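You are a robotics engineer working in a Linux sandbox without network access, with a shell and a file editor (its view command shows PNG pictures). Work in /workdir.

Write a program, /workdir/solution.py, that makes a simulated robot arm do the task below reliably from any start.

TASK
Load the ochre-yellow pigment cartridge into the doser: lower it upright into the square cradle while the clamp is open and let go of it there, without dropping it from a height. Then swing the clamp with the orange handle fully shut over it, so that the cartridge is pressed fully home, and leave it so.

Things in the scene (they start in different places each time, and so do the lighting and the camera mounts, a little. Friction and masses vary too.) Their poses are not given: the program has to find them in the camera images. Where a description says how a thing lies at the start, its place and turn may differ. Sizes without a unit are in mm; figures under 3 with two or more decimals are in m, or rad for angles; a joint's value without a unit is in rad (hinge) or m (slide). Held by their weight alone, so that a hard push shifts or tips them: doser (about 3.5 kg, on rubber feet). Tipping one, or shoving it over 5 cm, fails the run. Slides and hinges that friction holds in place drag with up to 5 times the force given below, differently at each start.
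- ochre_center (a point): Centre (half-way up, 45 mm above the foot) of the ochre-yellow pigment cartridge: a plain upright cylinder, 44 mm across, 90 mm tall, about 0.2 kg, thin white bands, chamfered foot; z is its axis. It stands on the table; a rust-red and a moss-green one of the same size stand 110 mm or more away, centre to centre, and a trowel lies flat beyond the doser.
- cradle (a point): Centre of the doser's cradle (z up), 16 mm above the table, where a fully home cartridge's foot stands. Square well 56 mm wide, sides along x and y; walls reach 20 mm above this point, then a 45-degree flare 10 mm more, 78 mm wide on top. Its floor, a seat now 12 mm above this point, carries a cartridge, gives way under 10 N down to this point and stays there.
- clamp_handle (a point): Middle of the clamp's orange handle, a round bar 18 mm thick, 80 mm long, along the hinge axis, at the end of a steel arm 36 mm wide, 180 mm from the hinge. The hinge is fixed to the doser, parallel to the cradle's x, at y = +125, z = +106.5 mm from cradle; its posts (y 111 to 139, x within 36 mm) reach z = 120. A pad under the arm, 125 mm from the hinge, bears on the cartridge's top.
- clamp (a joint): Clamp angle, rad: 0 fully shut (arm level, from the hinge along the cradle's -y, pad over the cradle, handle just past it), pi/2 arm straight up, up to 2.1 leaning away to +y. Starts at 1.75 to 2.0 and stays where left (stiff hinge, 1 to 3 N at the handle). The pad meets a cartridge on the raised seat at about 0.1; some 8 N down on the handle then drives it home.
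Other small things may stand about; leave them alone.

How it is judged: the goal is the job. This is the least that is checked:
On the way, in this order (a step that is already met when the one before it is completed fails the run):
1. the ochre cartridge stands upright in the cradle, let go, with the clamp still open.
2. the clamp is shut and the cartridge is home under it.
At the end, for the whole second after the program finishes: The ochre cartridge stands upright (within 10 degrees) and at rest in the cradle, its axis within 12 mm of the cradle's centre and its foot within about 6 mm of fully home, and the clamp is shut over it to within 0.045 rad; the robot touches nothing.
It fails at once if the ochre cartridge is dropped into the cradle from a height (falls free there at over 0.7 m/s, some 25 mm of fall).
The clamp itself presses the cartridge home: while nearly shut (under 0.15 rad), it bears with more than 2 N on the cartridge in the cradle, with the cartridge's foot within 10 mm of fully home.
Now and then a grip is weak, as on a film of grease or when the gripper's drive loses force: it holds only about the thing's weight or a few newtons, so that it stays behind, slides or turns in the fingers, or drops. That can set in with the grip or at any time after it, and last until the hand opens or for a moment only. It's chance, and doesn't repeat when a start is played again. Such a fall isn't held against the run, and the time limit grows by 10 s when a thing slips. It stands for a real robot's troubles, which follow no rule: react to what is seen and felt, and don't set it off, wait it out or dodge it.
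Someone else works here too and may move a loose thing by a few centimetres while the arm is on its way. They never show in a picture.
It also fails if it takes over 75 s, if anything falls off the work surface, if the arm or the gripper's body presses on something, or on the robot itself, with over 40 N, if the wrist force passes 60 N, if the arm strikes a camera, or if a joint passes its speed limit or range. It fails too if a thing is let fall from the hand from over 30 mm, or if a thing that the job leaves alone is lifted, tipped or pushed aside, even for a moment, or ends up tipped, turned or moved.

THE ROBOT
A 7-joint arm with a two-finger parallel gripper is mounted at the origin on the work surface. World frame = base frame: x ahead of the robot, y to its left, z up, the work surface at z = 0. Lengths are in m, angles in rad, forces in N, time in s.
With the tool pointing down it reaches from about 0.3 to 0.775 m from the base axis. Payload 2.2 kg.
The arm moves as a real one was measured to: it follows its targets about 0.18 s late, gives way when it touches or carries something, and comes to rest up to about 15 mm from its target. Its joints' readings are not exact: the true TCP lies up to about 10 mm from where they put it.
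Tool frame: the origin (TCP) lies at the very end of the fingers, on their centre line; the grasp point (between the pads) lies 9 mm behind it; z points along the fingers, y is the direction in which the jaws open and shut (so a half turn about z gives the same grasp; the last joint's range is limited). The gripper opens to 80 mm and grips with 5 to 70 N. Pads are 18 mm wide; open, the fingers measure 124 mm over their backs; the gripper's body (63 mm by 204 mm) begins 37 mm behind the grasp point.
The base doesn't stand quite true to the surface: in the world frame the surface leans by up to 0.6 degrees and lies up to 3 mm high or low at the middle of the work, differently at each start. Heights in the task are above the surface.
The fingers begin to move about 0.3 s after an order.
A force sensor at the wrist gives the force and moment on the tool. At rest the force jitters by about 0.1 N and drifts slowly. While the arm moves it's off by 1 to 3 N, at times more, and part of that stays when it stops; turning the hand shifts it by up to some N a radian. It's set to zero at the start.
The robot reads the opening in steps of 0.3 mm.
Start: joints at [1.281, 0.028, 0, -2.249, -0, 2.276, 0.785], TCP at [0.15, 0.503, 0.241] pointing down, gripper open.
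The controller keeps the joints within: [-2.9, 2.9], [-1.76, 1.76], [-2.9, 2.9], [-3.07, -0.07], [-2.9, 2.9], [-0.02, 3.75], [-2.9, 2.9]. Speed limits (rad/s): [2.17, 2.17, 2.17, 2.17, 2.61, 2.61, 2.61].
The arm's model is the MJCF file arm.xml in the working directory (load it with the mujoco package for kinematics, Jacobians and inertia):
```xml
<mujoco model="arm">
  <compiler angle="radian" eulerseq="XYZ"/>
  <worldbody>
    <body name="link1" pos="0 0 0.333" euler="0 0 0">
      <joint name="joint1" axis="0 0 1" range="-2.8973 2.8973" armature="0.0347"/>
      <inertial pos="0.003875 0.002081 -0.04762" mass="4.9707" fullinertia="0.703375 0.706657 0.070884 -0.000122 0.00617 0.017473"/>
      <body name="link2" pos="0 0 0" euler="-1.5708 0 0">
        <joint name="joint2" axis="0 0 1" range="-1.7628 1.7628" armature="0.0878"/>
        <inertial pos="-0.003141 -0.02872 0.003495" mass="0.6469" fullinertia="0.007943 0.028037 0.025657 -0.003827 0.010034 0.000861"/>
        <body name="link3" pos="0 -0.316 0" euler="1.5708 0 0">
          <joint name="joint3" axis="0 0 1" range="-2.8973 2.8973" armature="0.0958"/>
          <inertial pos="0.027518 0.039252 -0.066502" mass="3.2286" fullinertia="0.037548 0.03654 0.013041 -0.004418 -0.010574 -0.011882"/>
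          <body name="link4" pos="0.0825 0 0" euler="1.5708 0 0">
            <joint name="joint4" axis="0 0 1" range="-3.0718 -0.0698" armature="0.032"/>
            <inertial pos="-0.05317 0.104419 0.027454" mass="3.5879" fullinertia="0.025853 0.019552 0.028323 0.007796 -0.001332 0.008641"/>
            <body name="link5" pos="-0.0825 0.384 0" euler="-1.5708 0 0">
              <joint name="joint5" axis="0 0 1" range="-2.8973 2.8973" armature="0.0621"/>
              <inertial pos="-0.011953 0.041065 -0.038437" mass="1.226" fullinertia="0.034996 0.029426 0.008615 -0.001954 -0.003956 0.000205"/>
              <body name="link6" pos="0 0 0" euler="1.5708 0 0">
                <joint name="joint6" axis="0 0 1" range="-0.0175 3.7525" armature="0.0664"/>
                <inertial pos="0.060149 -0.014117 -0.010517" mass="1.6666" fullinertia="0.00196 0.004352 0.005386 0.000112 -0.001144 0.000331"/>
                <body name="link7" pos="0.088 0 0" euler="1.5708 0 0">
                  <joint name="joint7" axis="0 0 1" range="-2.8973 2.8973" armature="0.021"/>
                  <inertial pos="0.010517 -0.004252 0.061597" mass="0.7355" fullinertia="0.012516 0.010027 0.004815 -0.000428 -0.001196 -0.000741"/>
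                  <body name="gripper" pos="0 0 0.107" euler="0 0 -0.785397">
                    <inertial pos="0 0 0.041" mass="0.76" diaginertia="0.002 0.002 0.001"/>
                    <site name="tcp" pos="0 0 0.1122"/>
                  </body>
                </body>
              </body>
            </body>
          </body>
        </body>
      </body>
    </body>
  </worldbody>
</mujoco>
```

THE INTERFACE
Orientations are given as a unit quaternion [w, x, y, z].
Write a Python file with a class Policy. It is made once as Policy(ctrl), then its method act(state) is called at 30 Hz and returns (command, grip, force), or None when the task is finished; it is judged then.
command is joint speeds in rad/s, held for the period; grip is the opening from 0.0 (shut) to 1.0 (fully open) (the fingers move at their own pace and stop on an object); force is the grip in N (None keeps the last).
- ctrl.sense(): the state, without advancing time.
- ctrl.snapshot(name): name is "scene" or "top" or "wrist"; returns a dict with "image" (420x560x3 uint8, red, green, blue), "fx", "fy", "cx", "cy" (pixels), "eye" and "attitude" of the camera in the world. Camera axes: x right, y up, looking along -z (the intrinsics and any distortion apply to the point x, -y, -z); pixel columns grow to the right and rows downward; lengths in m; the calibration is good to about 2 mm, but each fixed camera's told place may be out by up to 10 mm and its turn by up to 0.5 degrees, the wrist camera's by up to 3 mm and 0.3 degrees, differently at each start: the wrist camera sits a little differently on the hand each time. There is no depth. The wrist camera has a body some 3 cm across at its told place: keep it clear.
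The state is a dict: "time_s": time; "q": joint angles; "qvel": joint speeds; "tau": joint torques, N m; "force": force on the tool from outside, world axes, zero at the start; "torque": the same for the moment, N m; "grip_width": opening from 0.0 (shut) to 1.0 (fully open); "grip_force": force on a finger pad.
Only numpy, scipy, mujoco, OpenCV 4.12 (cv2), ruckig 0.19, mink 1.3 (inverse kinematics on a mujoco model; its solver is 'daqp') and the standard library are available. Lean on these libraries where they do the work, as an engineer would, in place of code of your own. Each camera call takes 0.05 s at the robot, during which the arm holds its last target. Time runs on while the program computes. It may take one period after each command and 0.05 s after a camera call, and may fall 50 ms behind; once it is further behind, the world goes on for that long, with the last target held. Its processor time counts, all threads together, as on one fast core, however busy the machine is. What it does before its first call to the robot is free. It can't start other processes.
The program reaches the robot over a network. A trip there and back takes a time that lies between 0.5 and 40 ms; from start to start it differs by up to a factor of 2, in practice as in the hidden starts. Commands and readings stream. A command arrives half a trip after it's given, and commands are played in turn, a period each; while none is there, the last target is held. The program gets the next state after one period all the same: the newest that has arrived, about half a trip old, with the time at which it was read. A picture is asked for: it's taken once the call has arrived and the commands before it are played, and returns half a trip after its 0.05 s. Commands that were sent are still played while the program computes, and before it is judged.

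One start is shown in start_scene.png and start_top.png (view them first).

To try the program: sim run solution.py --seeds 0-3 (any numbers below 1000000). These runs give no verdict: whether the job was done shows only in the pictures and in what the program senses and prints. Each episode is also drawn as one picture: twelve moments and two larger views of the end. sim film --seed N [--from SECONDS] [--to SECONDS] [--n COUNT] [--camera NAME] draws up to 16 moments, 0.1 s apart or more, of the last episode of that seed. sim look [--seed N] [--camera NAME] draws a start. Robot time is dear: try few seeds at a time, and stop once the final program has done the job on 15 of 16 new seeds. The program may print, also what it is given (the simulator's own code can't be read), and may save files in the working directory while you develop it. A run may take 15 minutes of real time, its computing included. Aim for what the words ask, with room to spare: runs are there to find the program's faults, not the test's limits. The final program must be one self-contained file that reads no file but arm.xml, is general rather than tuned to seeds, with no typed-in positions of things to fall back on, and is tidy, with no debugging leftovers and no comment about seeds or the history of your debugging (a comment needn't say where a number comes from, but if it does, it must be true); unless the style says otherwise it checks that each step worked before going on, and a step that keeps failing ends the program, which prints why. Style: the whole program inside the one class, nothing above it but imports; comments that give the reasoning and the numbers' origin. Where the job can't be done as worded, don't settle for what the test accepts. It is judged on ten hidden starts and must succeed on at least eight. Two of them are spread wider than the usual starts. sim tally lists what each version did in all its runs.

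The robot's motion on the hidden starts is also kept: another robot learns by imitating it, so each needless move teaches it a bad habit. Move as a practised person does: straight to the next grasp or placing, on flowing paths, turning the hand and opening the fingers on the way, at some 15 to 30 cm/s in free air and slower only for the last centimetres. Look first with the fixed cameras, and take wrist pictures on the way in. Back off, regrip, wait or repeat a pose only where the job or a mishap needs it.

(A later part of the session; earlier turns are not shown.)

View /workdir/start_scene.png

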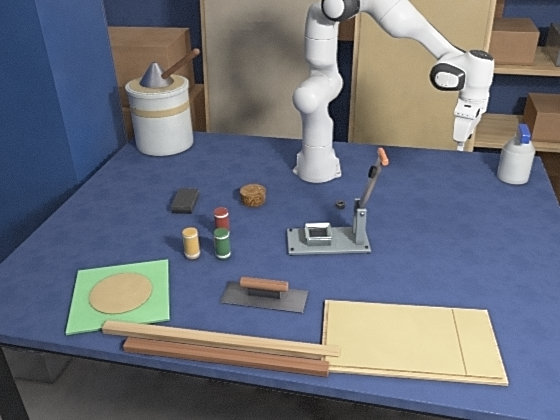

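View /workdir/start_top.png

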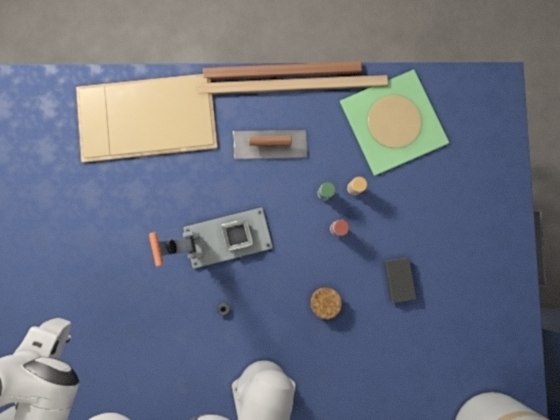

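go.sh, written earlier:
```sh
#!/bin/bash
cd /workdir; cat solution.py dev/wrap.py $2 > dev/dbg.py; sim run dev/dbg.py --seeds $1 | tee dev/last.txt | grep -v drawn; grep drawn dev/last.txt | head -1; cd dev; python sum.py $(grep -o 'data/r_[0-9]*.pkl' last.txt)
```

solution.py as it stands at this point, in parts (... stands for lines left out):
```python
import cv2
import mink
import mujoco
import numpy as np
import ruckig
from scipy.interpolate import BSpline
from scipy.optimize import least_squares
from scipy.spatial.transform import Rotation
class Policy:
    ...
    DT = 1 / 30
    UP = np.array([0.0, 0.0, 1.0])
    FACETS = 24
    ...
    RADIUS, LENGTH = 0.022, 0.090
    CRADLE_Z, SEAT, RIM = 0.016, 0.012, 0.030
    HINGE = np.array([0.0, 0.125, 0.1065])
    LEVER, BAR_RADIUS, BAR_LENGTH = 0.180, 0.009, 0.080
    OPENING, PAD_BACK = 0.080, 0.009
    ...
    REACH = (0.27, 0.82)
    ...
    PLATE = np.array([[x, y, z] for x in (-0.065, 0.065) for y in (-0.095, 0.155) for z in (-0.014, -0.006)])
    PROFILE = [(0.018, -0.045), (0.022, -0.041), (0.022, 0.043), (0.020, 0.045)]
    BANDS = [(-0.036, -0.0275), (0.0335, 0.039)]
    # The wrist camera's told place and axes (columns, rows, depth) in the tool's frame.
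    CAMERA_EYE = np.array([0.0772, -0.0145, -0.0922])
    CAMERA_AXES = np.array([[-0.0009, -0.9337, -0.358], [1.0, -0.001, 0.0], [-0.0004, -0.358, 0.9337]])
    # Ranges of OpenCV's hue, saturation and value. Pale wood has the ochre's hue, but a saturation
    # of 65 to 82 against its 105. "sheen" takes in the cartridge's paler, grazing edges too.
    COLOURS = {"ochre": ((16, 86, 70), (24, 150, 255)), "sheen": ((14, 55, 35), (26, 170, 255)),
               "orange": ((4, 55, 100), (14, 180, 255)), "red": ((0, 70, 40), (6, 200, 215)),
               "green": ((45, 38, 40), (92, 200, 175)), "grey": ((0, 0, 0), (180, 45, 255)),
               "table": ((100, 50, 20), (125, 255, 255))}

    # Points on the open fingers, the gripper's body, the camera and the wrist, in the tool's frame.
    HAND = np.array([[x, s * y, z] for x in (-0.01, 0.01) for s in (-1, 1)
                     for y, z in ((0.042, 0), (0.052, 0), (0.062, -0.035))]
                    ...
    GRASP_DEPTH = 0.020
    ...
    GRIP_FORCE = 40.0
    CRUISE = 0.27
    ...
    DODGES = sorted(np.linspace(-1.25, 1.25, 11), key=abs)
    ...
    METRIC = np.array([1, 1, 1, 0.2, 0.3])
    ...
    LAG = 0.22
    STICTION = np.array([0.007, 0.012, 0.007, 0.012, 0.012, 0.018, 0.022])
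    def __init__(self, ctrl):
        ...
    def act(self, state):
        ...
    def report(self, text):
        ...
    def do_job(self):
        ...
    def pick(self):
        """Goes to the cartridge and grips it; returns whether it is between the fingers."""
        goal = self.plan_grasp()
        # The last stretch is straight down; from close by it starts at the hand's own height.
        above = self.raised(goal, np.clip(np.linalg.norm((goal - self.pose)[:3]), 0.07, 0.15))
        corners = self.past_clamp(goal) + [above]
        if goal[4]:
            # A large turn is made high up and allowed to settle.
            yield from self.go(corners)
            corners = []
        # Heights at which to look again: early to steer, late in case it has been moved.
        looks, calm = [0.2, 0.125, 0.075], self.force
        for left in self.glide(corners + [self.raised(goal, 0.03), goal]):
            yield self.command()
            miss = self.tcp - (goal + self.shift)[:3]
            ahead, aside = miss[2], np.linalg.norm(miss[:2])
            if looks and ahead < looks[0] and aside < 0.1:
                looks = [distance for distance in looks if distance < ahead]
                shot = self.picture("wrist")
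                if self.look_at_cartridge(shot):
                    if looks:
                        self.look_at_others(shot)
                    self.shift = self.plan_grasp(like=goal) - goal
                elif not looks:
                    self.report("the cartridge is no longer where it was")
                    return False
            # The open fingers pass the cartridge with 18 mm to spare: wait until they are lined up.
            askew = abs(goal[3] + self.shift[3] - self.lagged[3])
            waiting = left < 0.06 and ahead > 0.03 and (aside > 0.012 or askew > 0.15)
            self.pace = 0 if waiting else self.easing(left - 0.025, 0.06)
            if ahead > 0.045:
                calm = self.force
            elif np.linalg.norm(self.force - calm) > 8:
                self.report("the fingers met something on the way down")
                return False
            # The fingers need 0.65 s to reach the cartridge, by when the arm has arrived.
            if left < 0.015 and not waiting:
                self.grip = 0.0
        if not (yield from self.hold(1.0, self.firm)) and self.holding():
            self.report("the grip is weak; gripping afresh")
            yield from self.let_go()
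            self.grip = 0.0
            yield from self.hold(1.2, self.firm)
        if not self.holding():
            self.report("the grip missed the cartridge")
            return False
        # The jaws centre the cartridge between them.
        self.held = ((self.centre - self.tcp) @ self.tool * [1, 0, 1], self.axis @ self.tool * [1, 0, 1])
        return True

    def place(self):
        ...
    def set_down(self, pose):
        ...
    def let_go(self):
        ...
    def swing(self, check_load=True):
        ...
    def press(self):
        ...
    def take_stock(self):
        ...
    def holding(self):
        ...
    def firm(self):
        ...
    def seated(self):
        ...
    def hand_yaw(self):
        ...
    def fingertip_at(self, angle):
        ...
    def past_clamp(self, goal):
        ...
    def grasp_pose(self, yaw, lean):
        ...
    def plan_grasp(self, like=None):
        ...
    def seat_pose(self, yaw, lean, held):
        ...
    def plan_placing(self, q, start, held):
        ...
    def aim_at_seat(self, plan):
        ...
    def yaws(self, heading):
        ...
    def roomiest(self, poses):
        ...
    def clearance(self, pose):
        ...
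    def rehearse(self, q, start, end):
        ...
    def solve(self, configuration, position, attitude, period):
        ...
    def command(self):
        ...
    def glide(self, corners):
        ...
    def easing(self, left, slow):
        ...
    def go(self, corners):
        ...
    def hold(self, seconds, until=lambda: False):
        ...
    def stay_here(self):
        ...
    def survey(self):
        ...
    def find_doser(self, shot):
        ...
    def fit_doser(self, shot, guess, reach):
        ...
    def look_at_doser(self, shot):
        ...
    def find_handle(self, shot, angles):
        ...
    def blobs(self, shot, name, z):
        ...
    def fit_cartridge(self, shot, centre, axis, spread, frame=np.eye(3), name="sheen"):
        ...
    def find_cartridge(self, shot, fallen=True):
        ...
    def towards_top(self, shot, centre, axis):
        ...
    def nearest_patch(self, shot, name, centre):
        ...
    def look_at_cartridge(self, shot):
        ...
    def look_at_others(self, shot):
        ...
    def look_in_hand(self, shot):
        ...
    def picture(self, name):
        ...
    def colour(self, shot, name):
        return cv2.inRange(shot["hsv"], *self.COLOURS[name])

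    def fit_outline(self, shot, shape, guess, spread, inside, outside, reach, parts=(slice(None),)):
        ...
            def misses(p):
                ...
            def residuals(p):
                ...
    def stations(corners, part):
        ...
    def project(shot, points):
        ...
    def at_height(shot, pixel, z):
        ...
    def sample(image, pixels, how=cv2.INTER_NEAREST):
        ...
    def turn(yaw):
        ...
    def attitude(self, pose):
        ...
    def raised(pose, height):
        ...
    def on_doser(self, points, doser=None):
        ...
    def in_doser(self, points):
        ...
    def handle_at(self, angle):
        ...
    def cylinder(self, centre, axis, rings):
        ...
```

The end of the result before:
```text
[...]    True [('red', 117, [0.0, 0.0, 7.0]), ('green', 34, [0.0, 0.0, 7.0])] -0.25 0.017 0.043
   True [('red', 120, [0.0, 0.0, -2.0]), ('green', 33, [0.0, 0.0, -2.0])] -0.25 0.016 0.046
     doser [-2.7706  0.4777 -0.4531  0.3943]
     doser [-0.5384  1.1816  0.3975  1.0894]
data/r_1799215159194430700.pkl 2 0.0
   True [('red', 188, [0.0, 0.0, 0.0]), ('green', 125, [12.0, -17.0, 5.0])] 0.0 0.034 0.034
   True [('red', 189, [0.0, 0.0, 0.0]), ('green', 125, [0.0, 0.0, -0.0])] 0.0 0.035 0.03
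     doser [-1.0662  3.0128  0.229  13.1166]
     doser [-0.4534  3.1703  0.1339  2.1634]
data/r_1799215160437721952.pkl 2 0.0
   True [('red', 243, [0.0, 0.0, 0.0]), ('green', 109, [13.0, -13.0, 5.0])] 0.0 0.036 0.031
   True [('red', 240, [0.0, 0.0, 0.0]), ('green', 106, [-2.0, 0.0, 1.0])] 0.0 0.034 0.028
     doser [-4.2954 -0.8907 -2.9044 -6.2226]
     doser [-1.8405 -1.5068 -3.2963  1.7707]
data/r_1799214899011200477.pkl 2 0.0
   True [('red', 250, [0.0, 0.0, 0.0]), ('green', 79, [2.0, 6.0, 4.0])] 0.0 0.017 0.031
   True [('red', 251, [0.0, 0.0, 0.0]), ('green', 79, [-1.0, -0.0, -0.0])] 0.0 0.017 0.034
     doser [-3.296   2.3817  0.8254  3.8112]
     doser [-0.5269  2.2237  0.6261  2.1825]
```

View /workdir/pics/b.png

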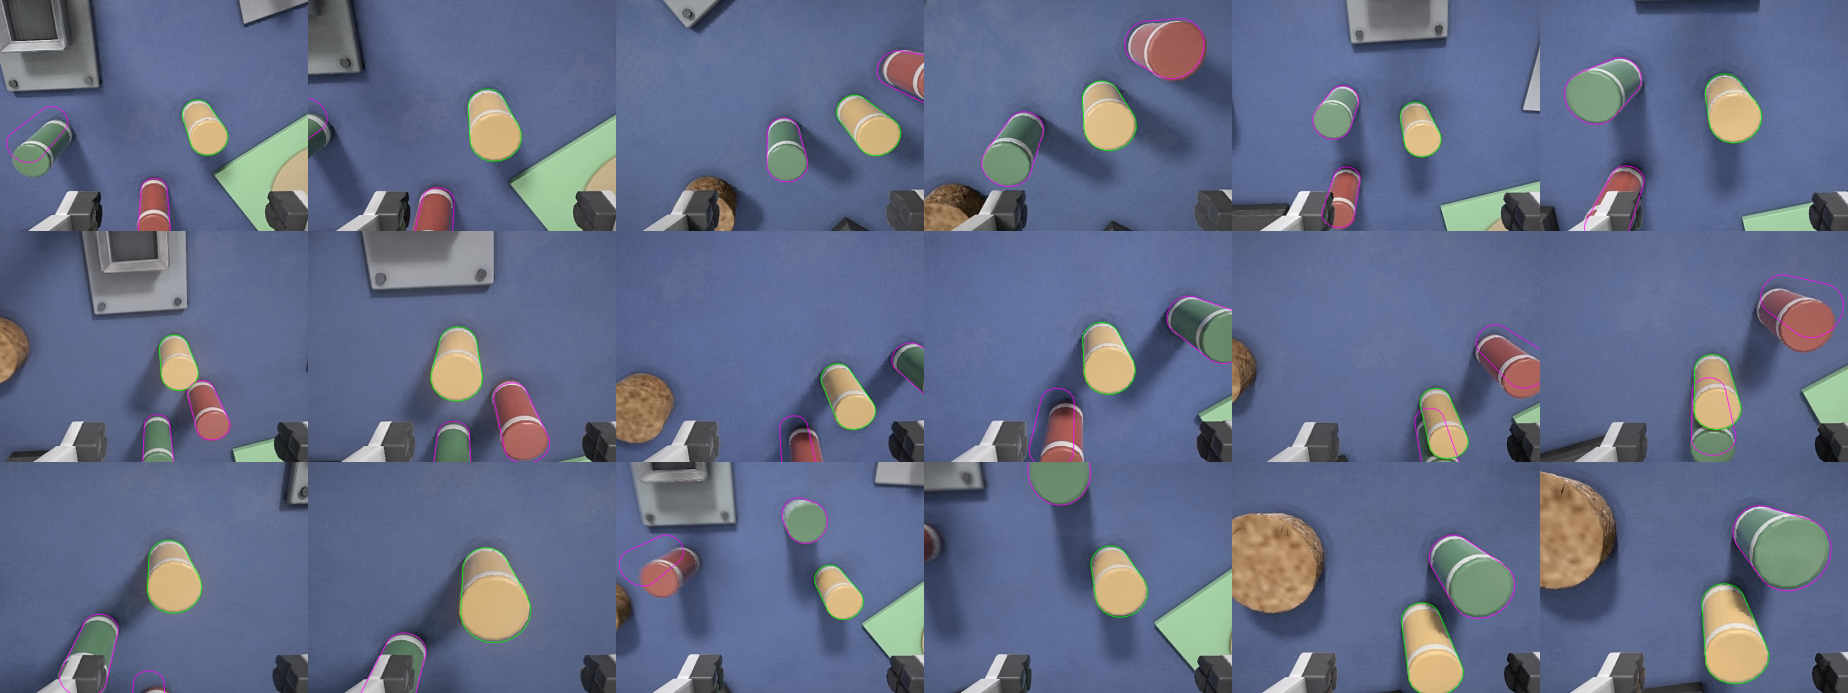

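```bash
cd /workdir; python - <<'E'
s=open('solution.py').read()
def rep(a,b):
    global s
    assert s.count(a)==1,(s.count(a),a); s=s.replace(a,b)
rep('"red": ((0, 70, 40), (6, 200, 215))','"red": ((-8, 70, 40), (6, 200, 215))')
rep('''        return cv2.inRange(shot["hsv"], *self.COLOURS[name])''','''        low, high = np.array(self.COLOURS[name])
        # Hue goes round in 180 steps, and red lies across the join.
        wrapped = cv2.inRange(shot["hsv"], low + [180, 0, 0], high + [180, 0, 0]) if low[0] < 0 else 0
        return cv2.inRange(shot["hsv"], low, high) | wrapped''')
rep('''                    self.shift = self.plan_grasp(like=goal) - goal
''','''                    self.shift = self.plan_grasp(like=goal) - goal
                    # Hemmed in even so, the fingers give up 8 mm a side of their 18 mm to spare.
                    self.grip = 1.0 if self.clearance(goal + self.shift) > 0.005 else 0.8
''')
rep("# The open fingers pass the cartridge with 18 mm to spare: wait until they are lined up.","# The fingers come down beside the cartridge only once they are lined up with it.")
rep("(aside > 0.012 or askew","(aside > 0.01 or askew")
open('solution.py','w').write(s)
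E
(echo "SALT=0"; cat dev/topple.py) > dev/tp.py; dev/go.sh 15-18 dev/tp.py
```

```text
seed 15: ran (13.57 s, 0.15 s of it while the program computed)
  peaks (forces smoothed over 0.04 s; joint_speed as a share of its limit): {'wrist_N': 4.24, 'joint_speed': 0.4}
  printed:
    topple [ 0.5255 -0.1981  0.0704  2.0995 -0.5   ]
    12.1 s: the cartridge has fallen over
    12.1 s: giving up: the fallen cartridge lies where the hand can't get at it
    data/r_1799215527046305761.pkl
seed 16: ran (43.58 s, 0.24 s of it while the program computed)
  peaks (forces smoothed over 0.04 s; joint_speed as a share of its limit): {'wrist_N': 23.95, 'joint_speed': 0.75}; upsets: ['ochre was moved 20 mm at 2.9 s']
  printed:
    topple [ 0.4082 -0.1254  0.0748  3.0726  0.5   ]
    18.8 s: the cartridge has fallen over
    42.2 s: the cartridge is home and the clamp is shut
    data/r_1799215548244636459.pkl
seed 17: ran (33.98 s, 0.07 s of it while the program computed)
  peaks (forces smoothed over 0.04 s; joint_speed as a share of its limit): {'wrist_N': 25.23, 'joint_speed': 0.45}
  printed:
    topple [ 0.4001 -0.3721  0.0752  1.3154 -0.5   ]
    11.5 s: the cartridge has fallen over
    32.6 s: the cartridge is home and the clamp is shut
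    data/r_1799215541970462919.pkl
seed 18: ran (32.01 s, 0.12 s of it while the program computed)
  peaks (forces smoothed over 0.04 s; joint_speed as a share of its limit): {'wrist_N': 26.0, 'joint_speed': 0.47}; upsets: ['ochre was moved 35 mm at 3.6 s']
  printed:
    topple [ 0.5038 -0.355   0.0773  0.806  -0.5   ]
    11.7 s: the cartridge has fallen over
    30.6 s: the cartridge is home and the clamp is shut
    data/r_1799215543035010176.pkl
4 run
seed 15 drawn, picture: /workdir/pics/film_31_15.png
data/r_1799215527046305761.pkl T 12.1 pics 6 cpu 0.147 yaw -0.27 [0.454  0.1094]
    0.0 pick       end [ 152.  -277.5   57.6] Fmin [-1.6 -1.3 -4.8] Fmax [1.9 2.  1.5]  
    9.0 take_stock end [ 178.8 -329.   132.4] Fmin [-1.8 -1.8 -1.7] Fmax [1.6 1.4 2.6]  
   12.1            end [ 179.1 -328.3  131.5] Fmin [-0.1 -0.3 -0.9] Fmax [-0.1 -0.3 -0.9]  
  held []
  sup d0.33 d0.26 d0.32 d0.19 d0.92 h0.87 c0.76 c0.69 c0.69 c0.74 c0.69 c0.62 c0.23 c0.03 c0.26 c0.12 c0.73 c0.74 c0.75 d0.00 d0.00 c0.69 c0.97 c0.20 c0.04 c0.16 c0.03 c0.61 c0.66 c0.79 d0.00 d0.00 c0.65 c0.76
  handle [[1.866, 0.001, -0.001, -0.0]]
data/r_1799215548244636459.pkl T 42.2 pics 15 cpu 0.209 yaw -0.06 [0.5516 0.0838]
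    0.0 pick       end [-110.  -223.1   56.2] Fmin [-2.6 -1.8 -3.9] Fmax [2.1 2.4 8.5]  
   11.6 take_stock end [-161.6 -261.7  118.6] Fmin [-1.2 -1.1 -1.5] Fmax [2.1 2.6 1.8]  
   18.8 pick       end [-185.4 -232.8   12.5] Fmin [-1.9 -0.9 -1.1] Fmax [0.9 1.9 2. ]  
   23.4 place      end [ 4.4 -3.  87. ] Fmin [-2.5 -0.9 -3.9] Fmax [0.9 4.2 8.4] gmin 40 
   31.9 take_stock end [ 11.2  -4.9 166.4] Fmin [-2.3 -1.2 -0.7] Fmax [0.5 2.4 3.1]  
   35.9 swing      end [ -1.3 -45.7 131.2] Fmin [-3.2 -1.7 -1.9] Fmax [1.4 5.2 5.9] mid F [-2.3  3.4 -0.1] 
   40.4 press      end [  4.3 -46.2 168.8] Fmin [-6.6 -1.3 -1.6] Fmax [ 0.7  0.7 23.6]  zmin 114.1
   42.2            end [  4.3 -46.3 174.4] Fmin [-0.1  0.7  1.4] Fmax [-0.1  0.7  1.4]  
  held [(23.9, [24.0, -0.0, 6.0], [-0.98, -0.01]), (29.4, [24.0, -0.0, 6.0], [-0.98, -0.01]), (30.1, [24.0, -0.0, 6.0], [-0.98, -0.01])]
  sup d0.20 d0.89 h0.91 c0.86 c0.39 c0.38 c0.75 c0.52 c0.83 c0.74 c0.79 c0.41 c0.85 c0.24 c0.83 c0.63 c0.10 c0.17 c0.05 c0.87 c0.43 c0.00 c0.00 c0.58 c0.00 c0.00 c0.00 d0.00 d0.00 c0.16 c0.79 c0.79 c0.05 c0.13 c0.06 c0.83 c0.24 c0.25 c0.30 c0.18 c0.21 c0.20 c0.00 d0.00 d0.00 c0.84 c0.85 c0.84 c0.74 d0.73 c0.48 d0.00 d0.00 c0.43 c0.74 c0.25 c0.23 c0.14 c0.14 c0.14 c0.15 d0.94 d0.94 c0.78 h0.76
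  handle [[1.857, 0.001, -0.0, -0.001], [-0.006, -0.004, 0.002, 0.0]]
data/r_1799215541970462919.pkl T 32.6 pics 15 cpu 0.127 yaw -0.05 [ 0.6202 -0.0512]
    0.0 pick       end [-171.  -358.8   61.1] Fmin [-2.5 -1.9 -4.4] Fmax [2.  2.  1.5]  
    8.8 take_stock end [-116.7 -422.   131.2] Fmin [-1.5 -1.9 -1.9] Fmax [1.6 1.4 3.1]  
   11.5 pick       end [-123.2 -421.4   -0.7] Fmin [-0.9 -0.9 -1.6] Fmax [1.4 1.3 2.6]  
   15.3 place      end [-0.8  2.8 79.1] Fmin [-2.3 -2.2 -3.7] Fmax [1.8 2.  6.1] gmin 40 
   22.4 take_stock end [  5.    1.4 164.9] Fmin [-1.  -1.9 -2.1] Fmax [1.6 0.8 2.6]  
   26.1 swing      end [ -1.3 -38.  132.5] Fmin [-3.8 -2.2 -1.9] Fmax [1.4 8.6 7. ] mid F [-2.4  5.5  3.4] 
   30.6 press      end [  2.8 -38.8 163.6] Fmin [-7.9 -0.5 -2. ] Fmax [ 0.3  4.1 25.1]  zmin 110.8
   32.6            end [  2.8 -38.8 169.7] Fmin [-0.6 -0.   1.8] Fmax [-0.6 -0.   1.8]  
  held [(15.8, [16.0, -0.0, 12.0], [-0.64, 0.0]), (20.0, [16.0, -0.0, 12.0], [-0.64, 0.0]), (20.6, [16.0, -0.0, 12.0], [-0.64, 0.0])]
  sup d0.91 h0.86 c1.00 c0.91 c0.91 c0.73 c0.20 c0.22 c0.26 c0.79 c0.79 c0.79 c0.14 d0.00 d0.00 c0.28 c0.28 c0.09 c0.73 c0.73 c0.70 c0.28 d0.00 d0.00 c0.90 c0.90 c0.90 c0.84 d0.79 c0.47 d0.61 c0.43 c0.73 c0.27 c0.46 c0.19 c0.30 c0.15 c0.61 d0.90 d0.92 c0.78 h0.75
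  handle [[1.859, 0.001, -0.0, -0.0], [-0.006, -0.004, 0.001, -0.0]]
data/r_1799215543035010176.pkl T 30.6 pics 16 cpu 0.133 yaw -0.22 [0.5069 0.0136]
    0.0 pick       end [ 102.5 -373.5   64.4] Fmin [-2.6 -1.7 -5.3] Fmax [1.9 2.  1.6]  
    8.9 take_stock end [  79.2 -435.7  130. ] Fmin [-1.  -2.  -1.8] Fmax [1.8 1.5 2.4]  
   11.7 pick       end [  70.3 -430.6    4.4] Fmin [-0.7 -0.5 -1.2] Fmax [1.3 1.1 1.2]  
   15.0 place      end [-4.2  5.8 95.6] Fmin [-1.2 -3.5 -4.5] Fmax [2.5 2.2 8.9] gmin 40 
   20.8 take_stock end [  0.6   4.9 165.5] Fmin [-0.9 -1.8 -1.6] Fmax [1.7 1.9 2.2]  
   24.3 swing      end [ -1.9 -44.  133.4] Fmin [-3.3 -1.9 -2.2] Fmax [2.  5.  2.9] mid F [-2.6  3.2  0.9] 
   28.8 press      end [  3.7 -44.5 164.6] Fmin [-7.4 -1.6 -1.7] Fmax [ 0.8  1.  25.3]  zmin 112.2
   30.6            end [  3.7 -44.4 170.2] Fmin [ 0.8 -0.3  0.5] Fmax [ 0.8 -0.3  0.5]  
  held [(15.5, [27.0, 1.0, -1.0], [-0.98, 0.0]), (18.6, [27.0, 1.0, -1.0], [-0.97, 0.0]), (19.2, [27.0, 1.0, -1.0], [-0.97, 0.0]), (20.2, [28.0, 1.0, 0.0], [-0.98, 0.01])]
  sup d0.15 d0.16 d0.91 h0.63 c0.89 c0.34 c0.77 c0.53 c0.71 c0.49 c0.00 c0.79 c0.26 c0.26 c0.77 c0.77 c0.80 c0.09 c0.10 d0.00 d0.00 c0.44 c0.15 c0.14 c0.65 c0.64 c0.15 c0.14 c0.15 d0.00 d0.00 c0.00 c0.86 c0.00 c0.86 c0.00 c0.83 c0.82 d0.18 d0.29 c0.78 d0.00 d0.00 c0.50 d0.00 d0.00 c0.62 c0.69 c0.14 c0.24 c0.39 c0.34 c0.26 c0.12 d0.91 d0.91 c0.79 h0.72
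  handle [[1.902, -0.002, 0.0, -0.001], [-0.005, -0.006, 0.001, -0.0]]
```

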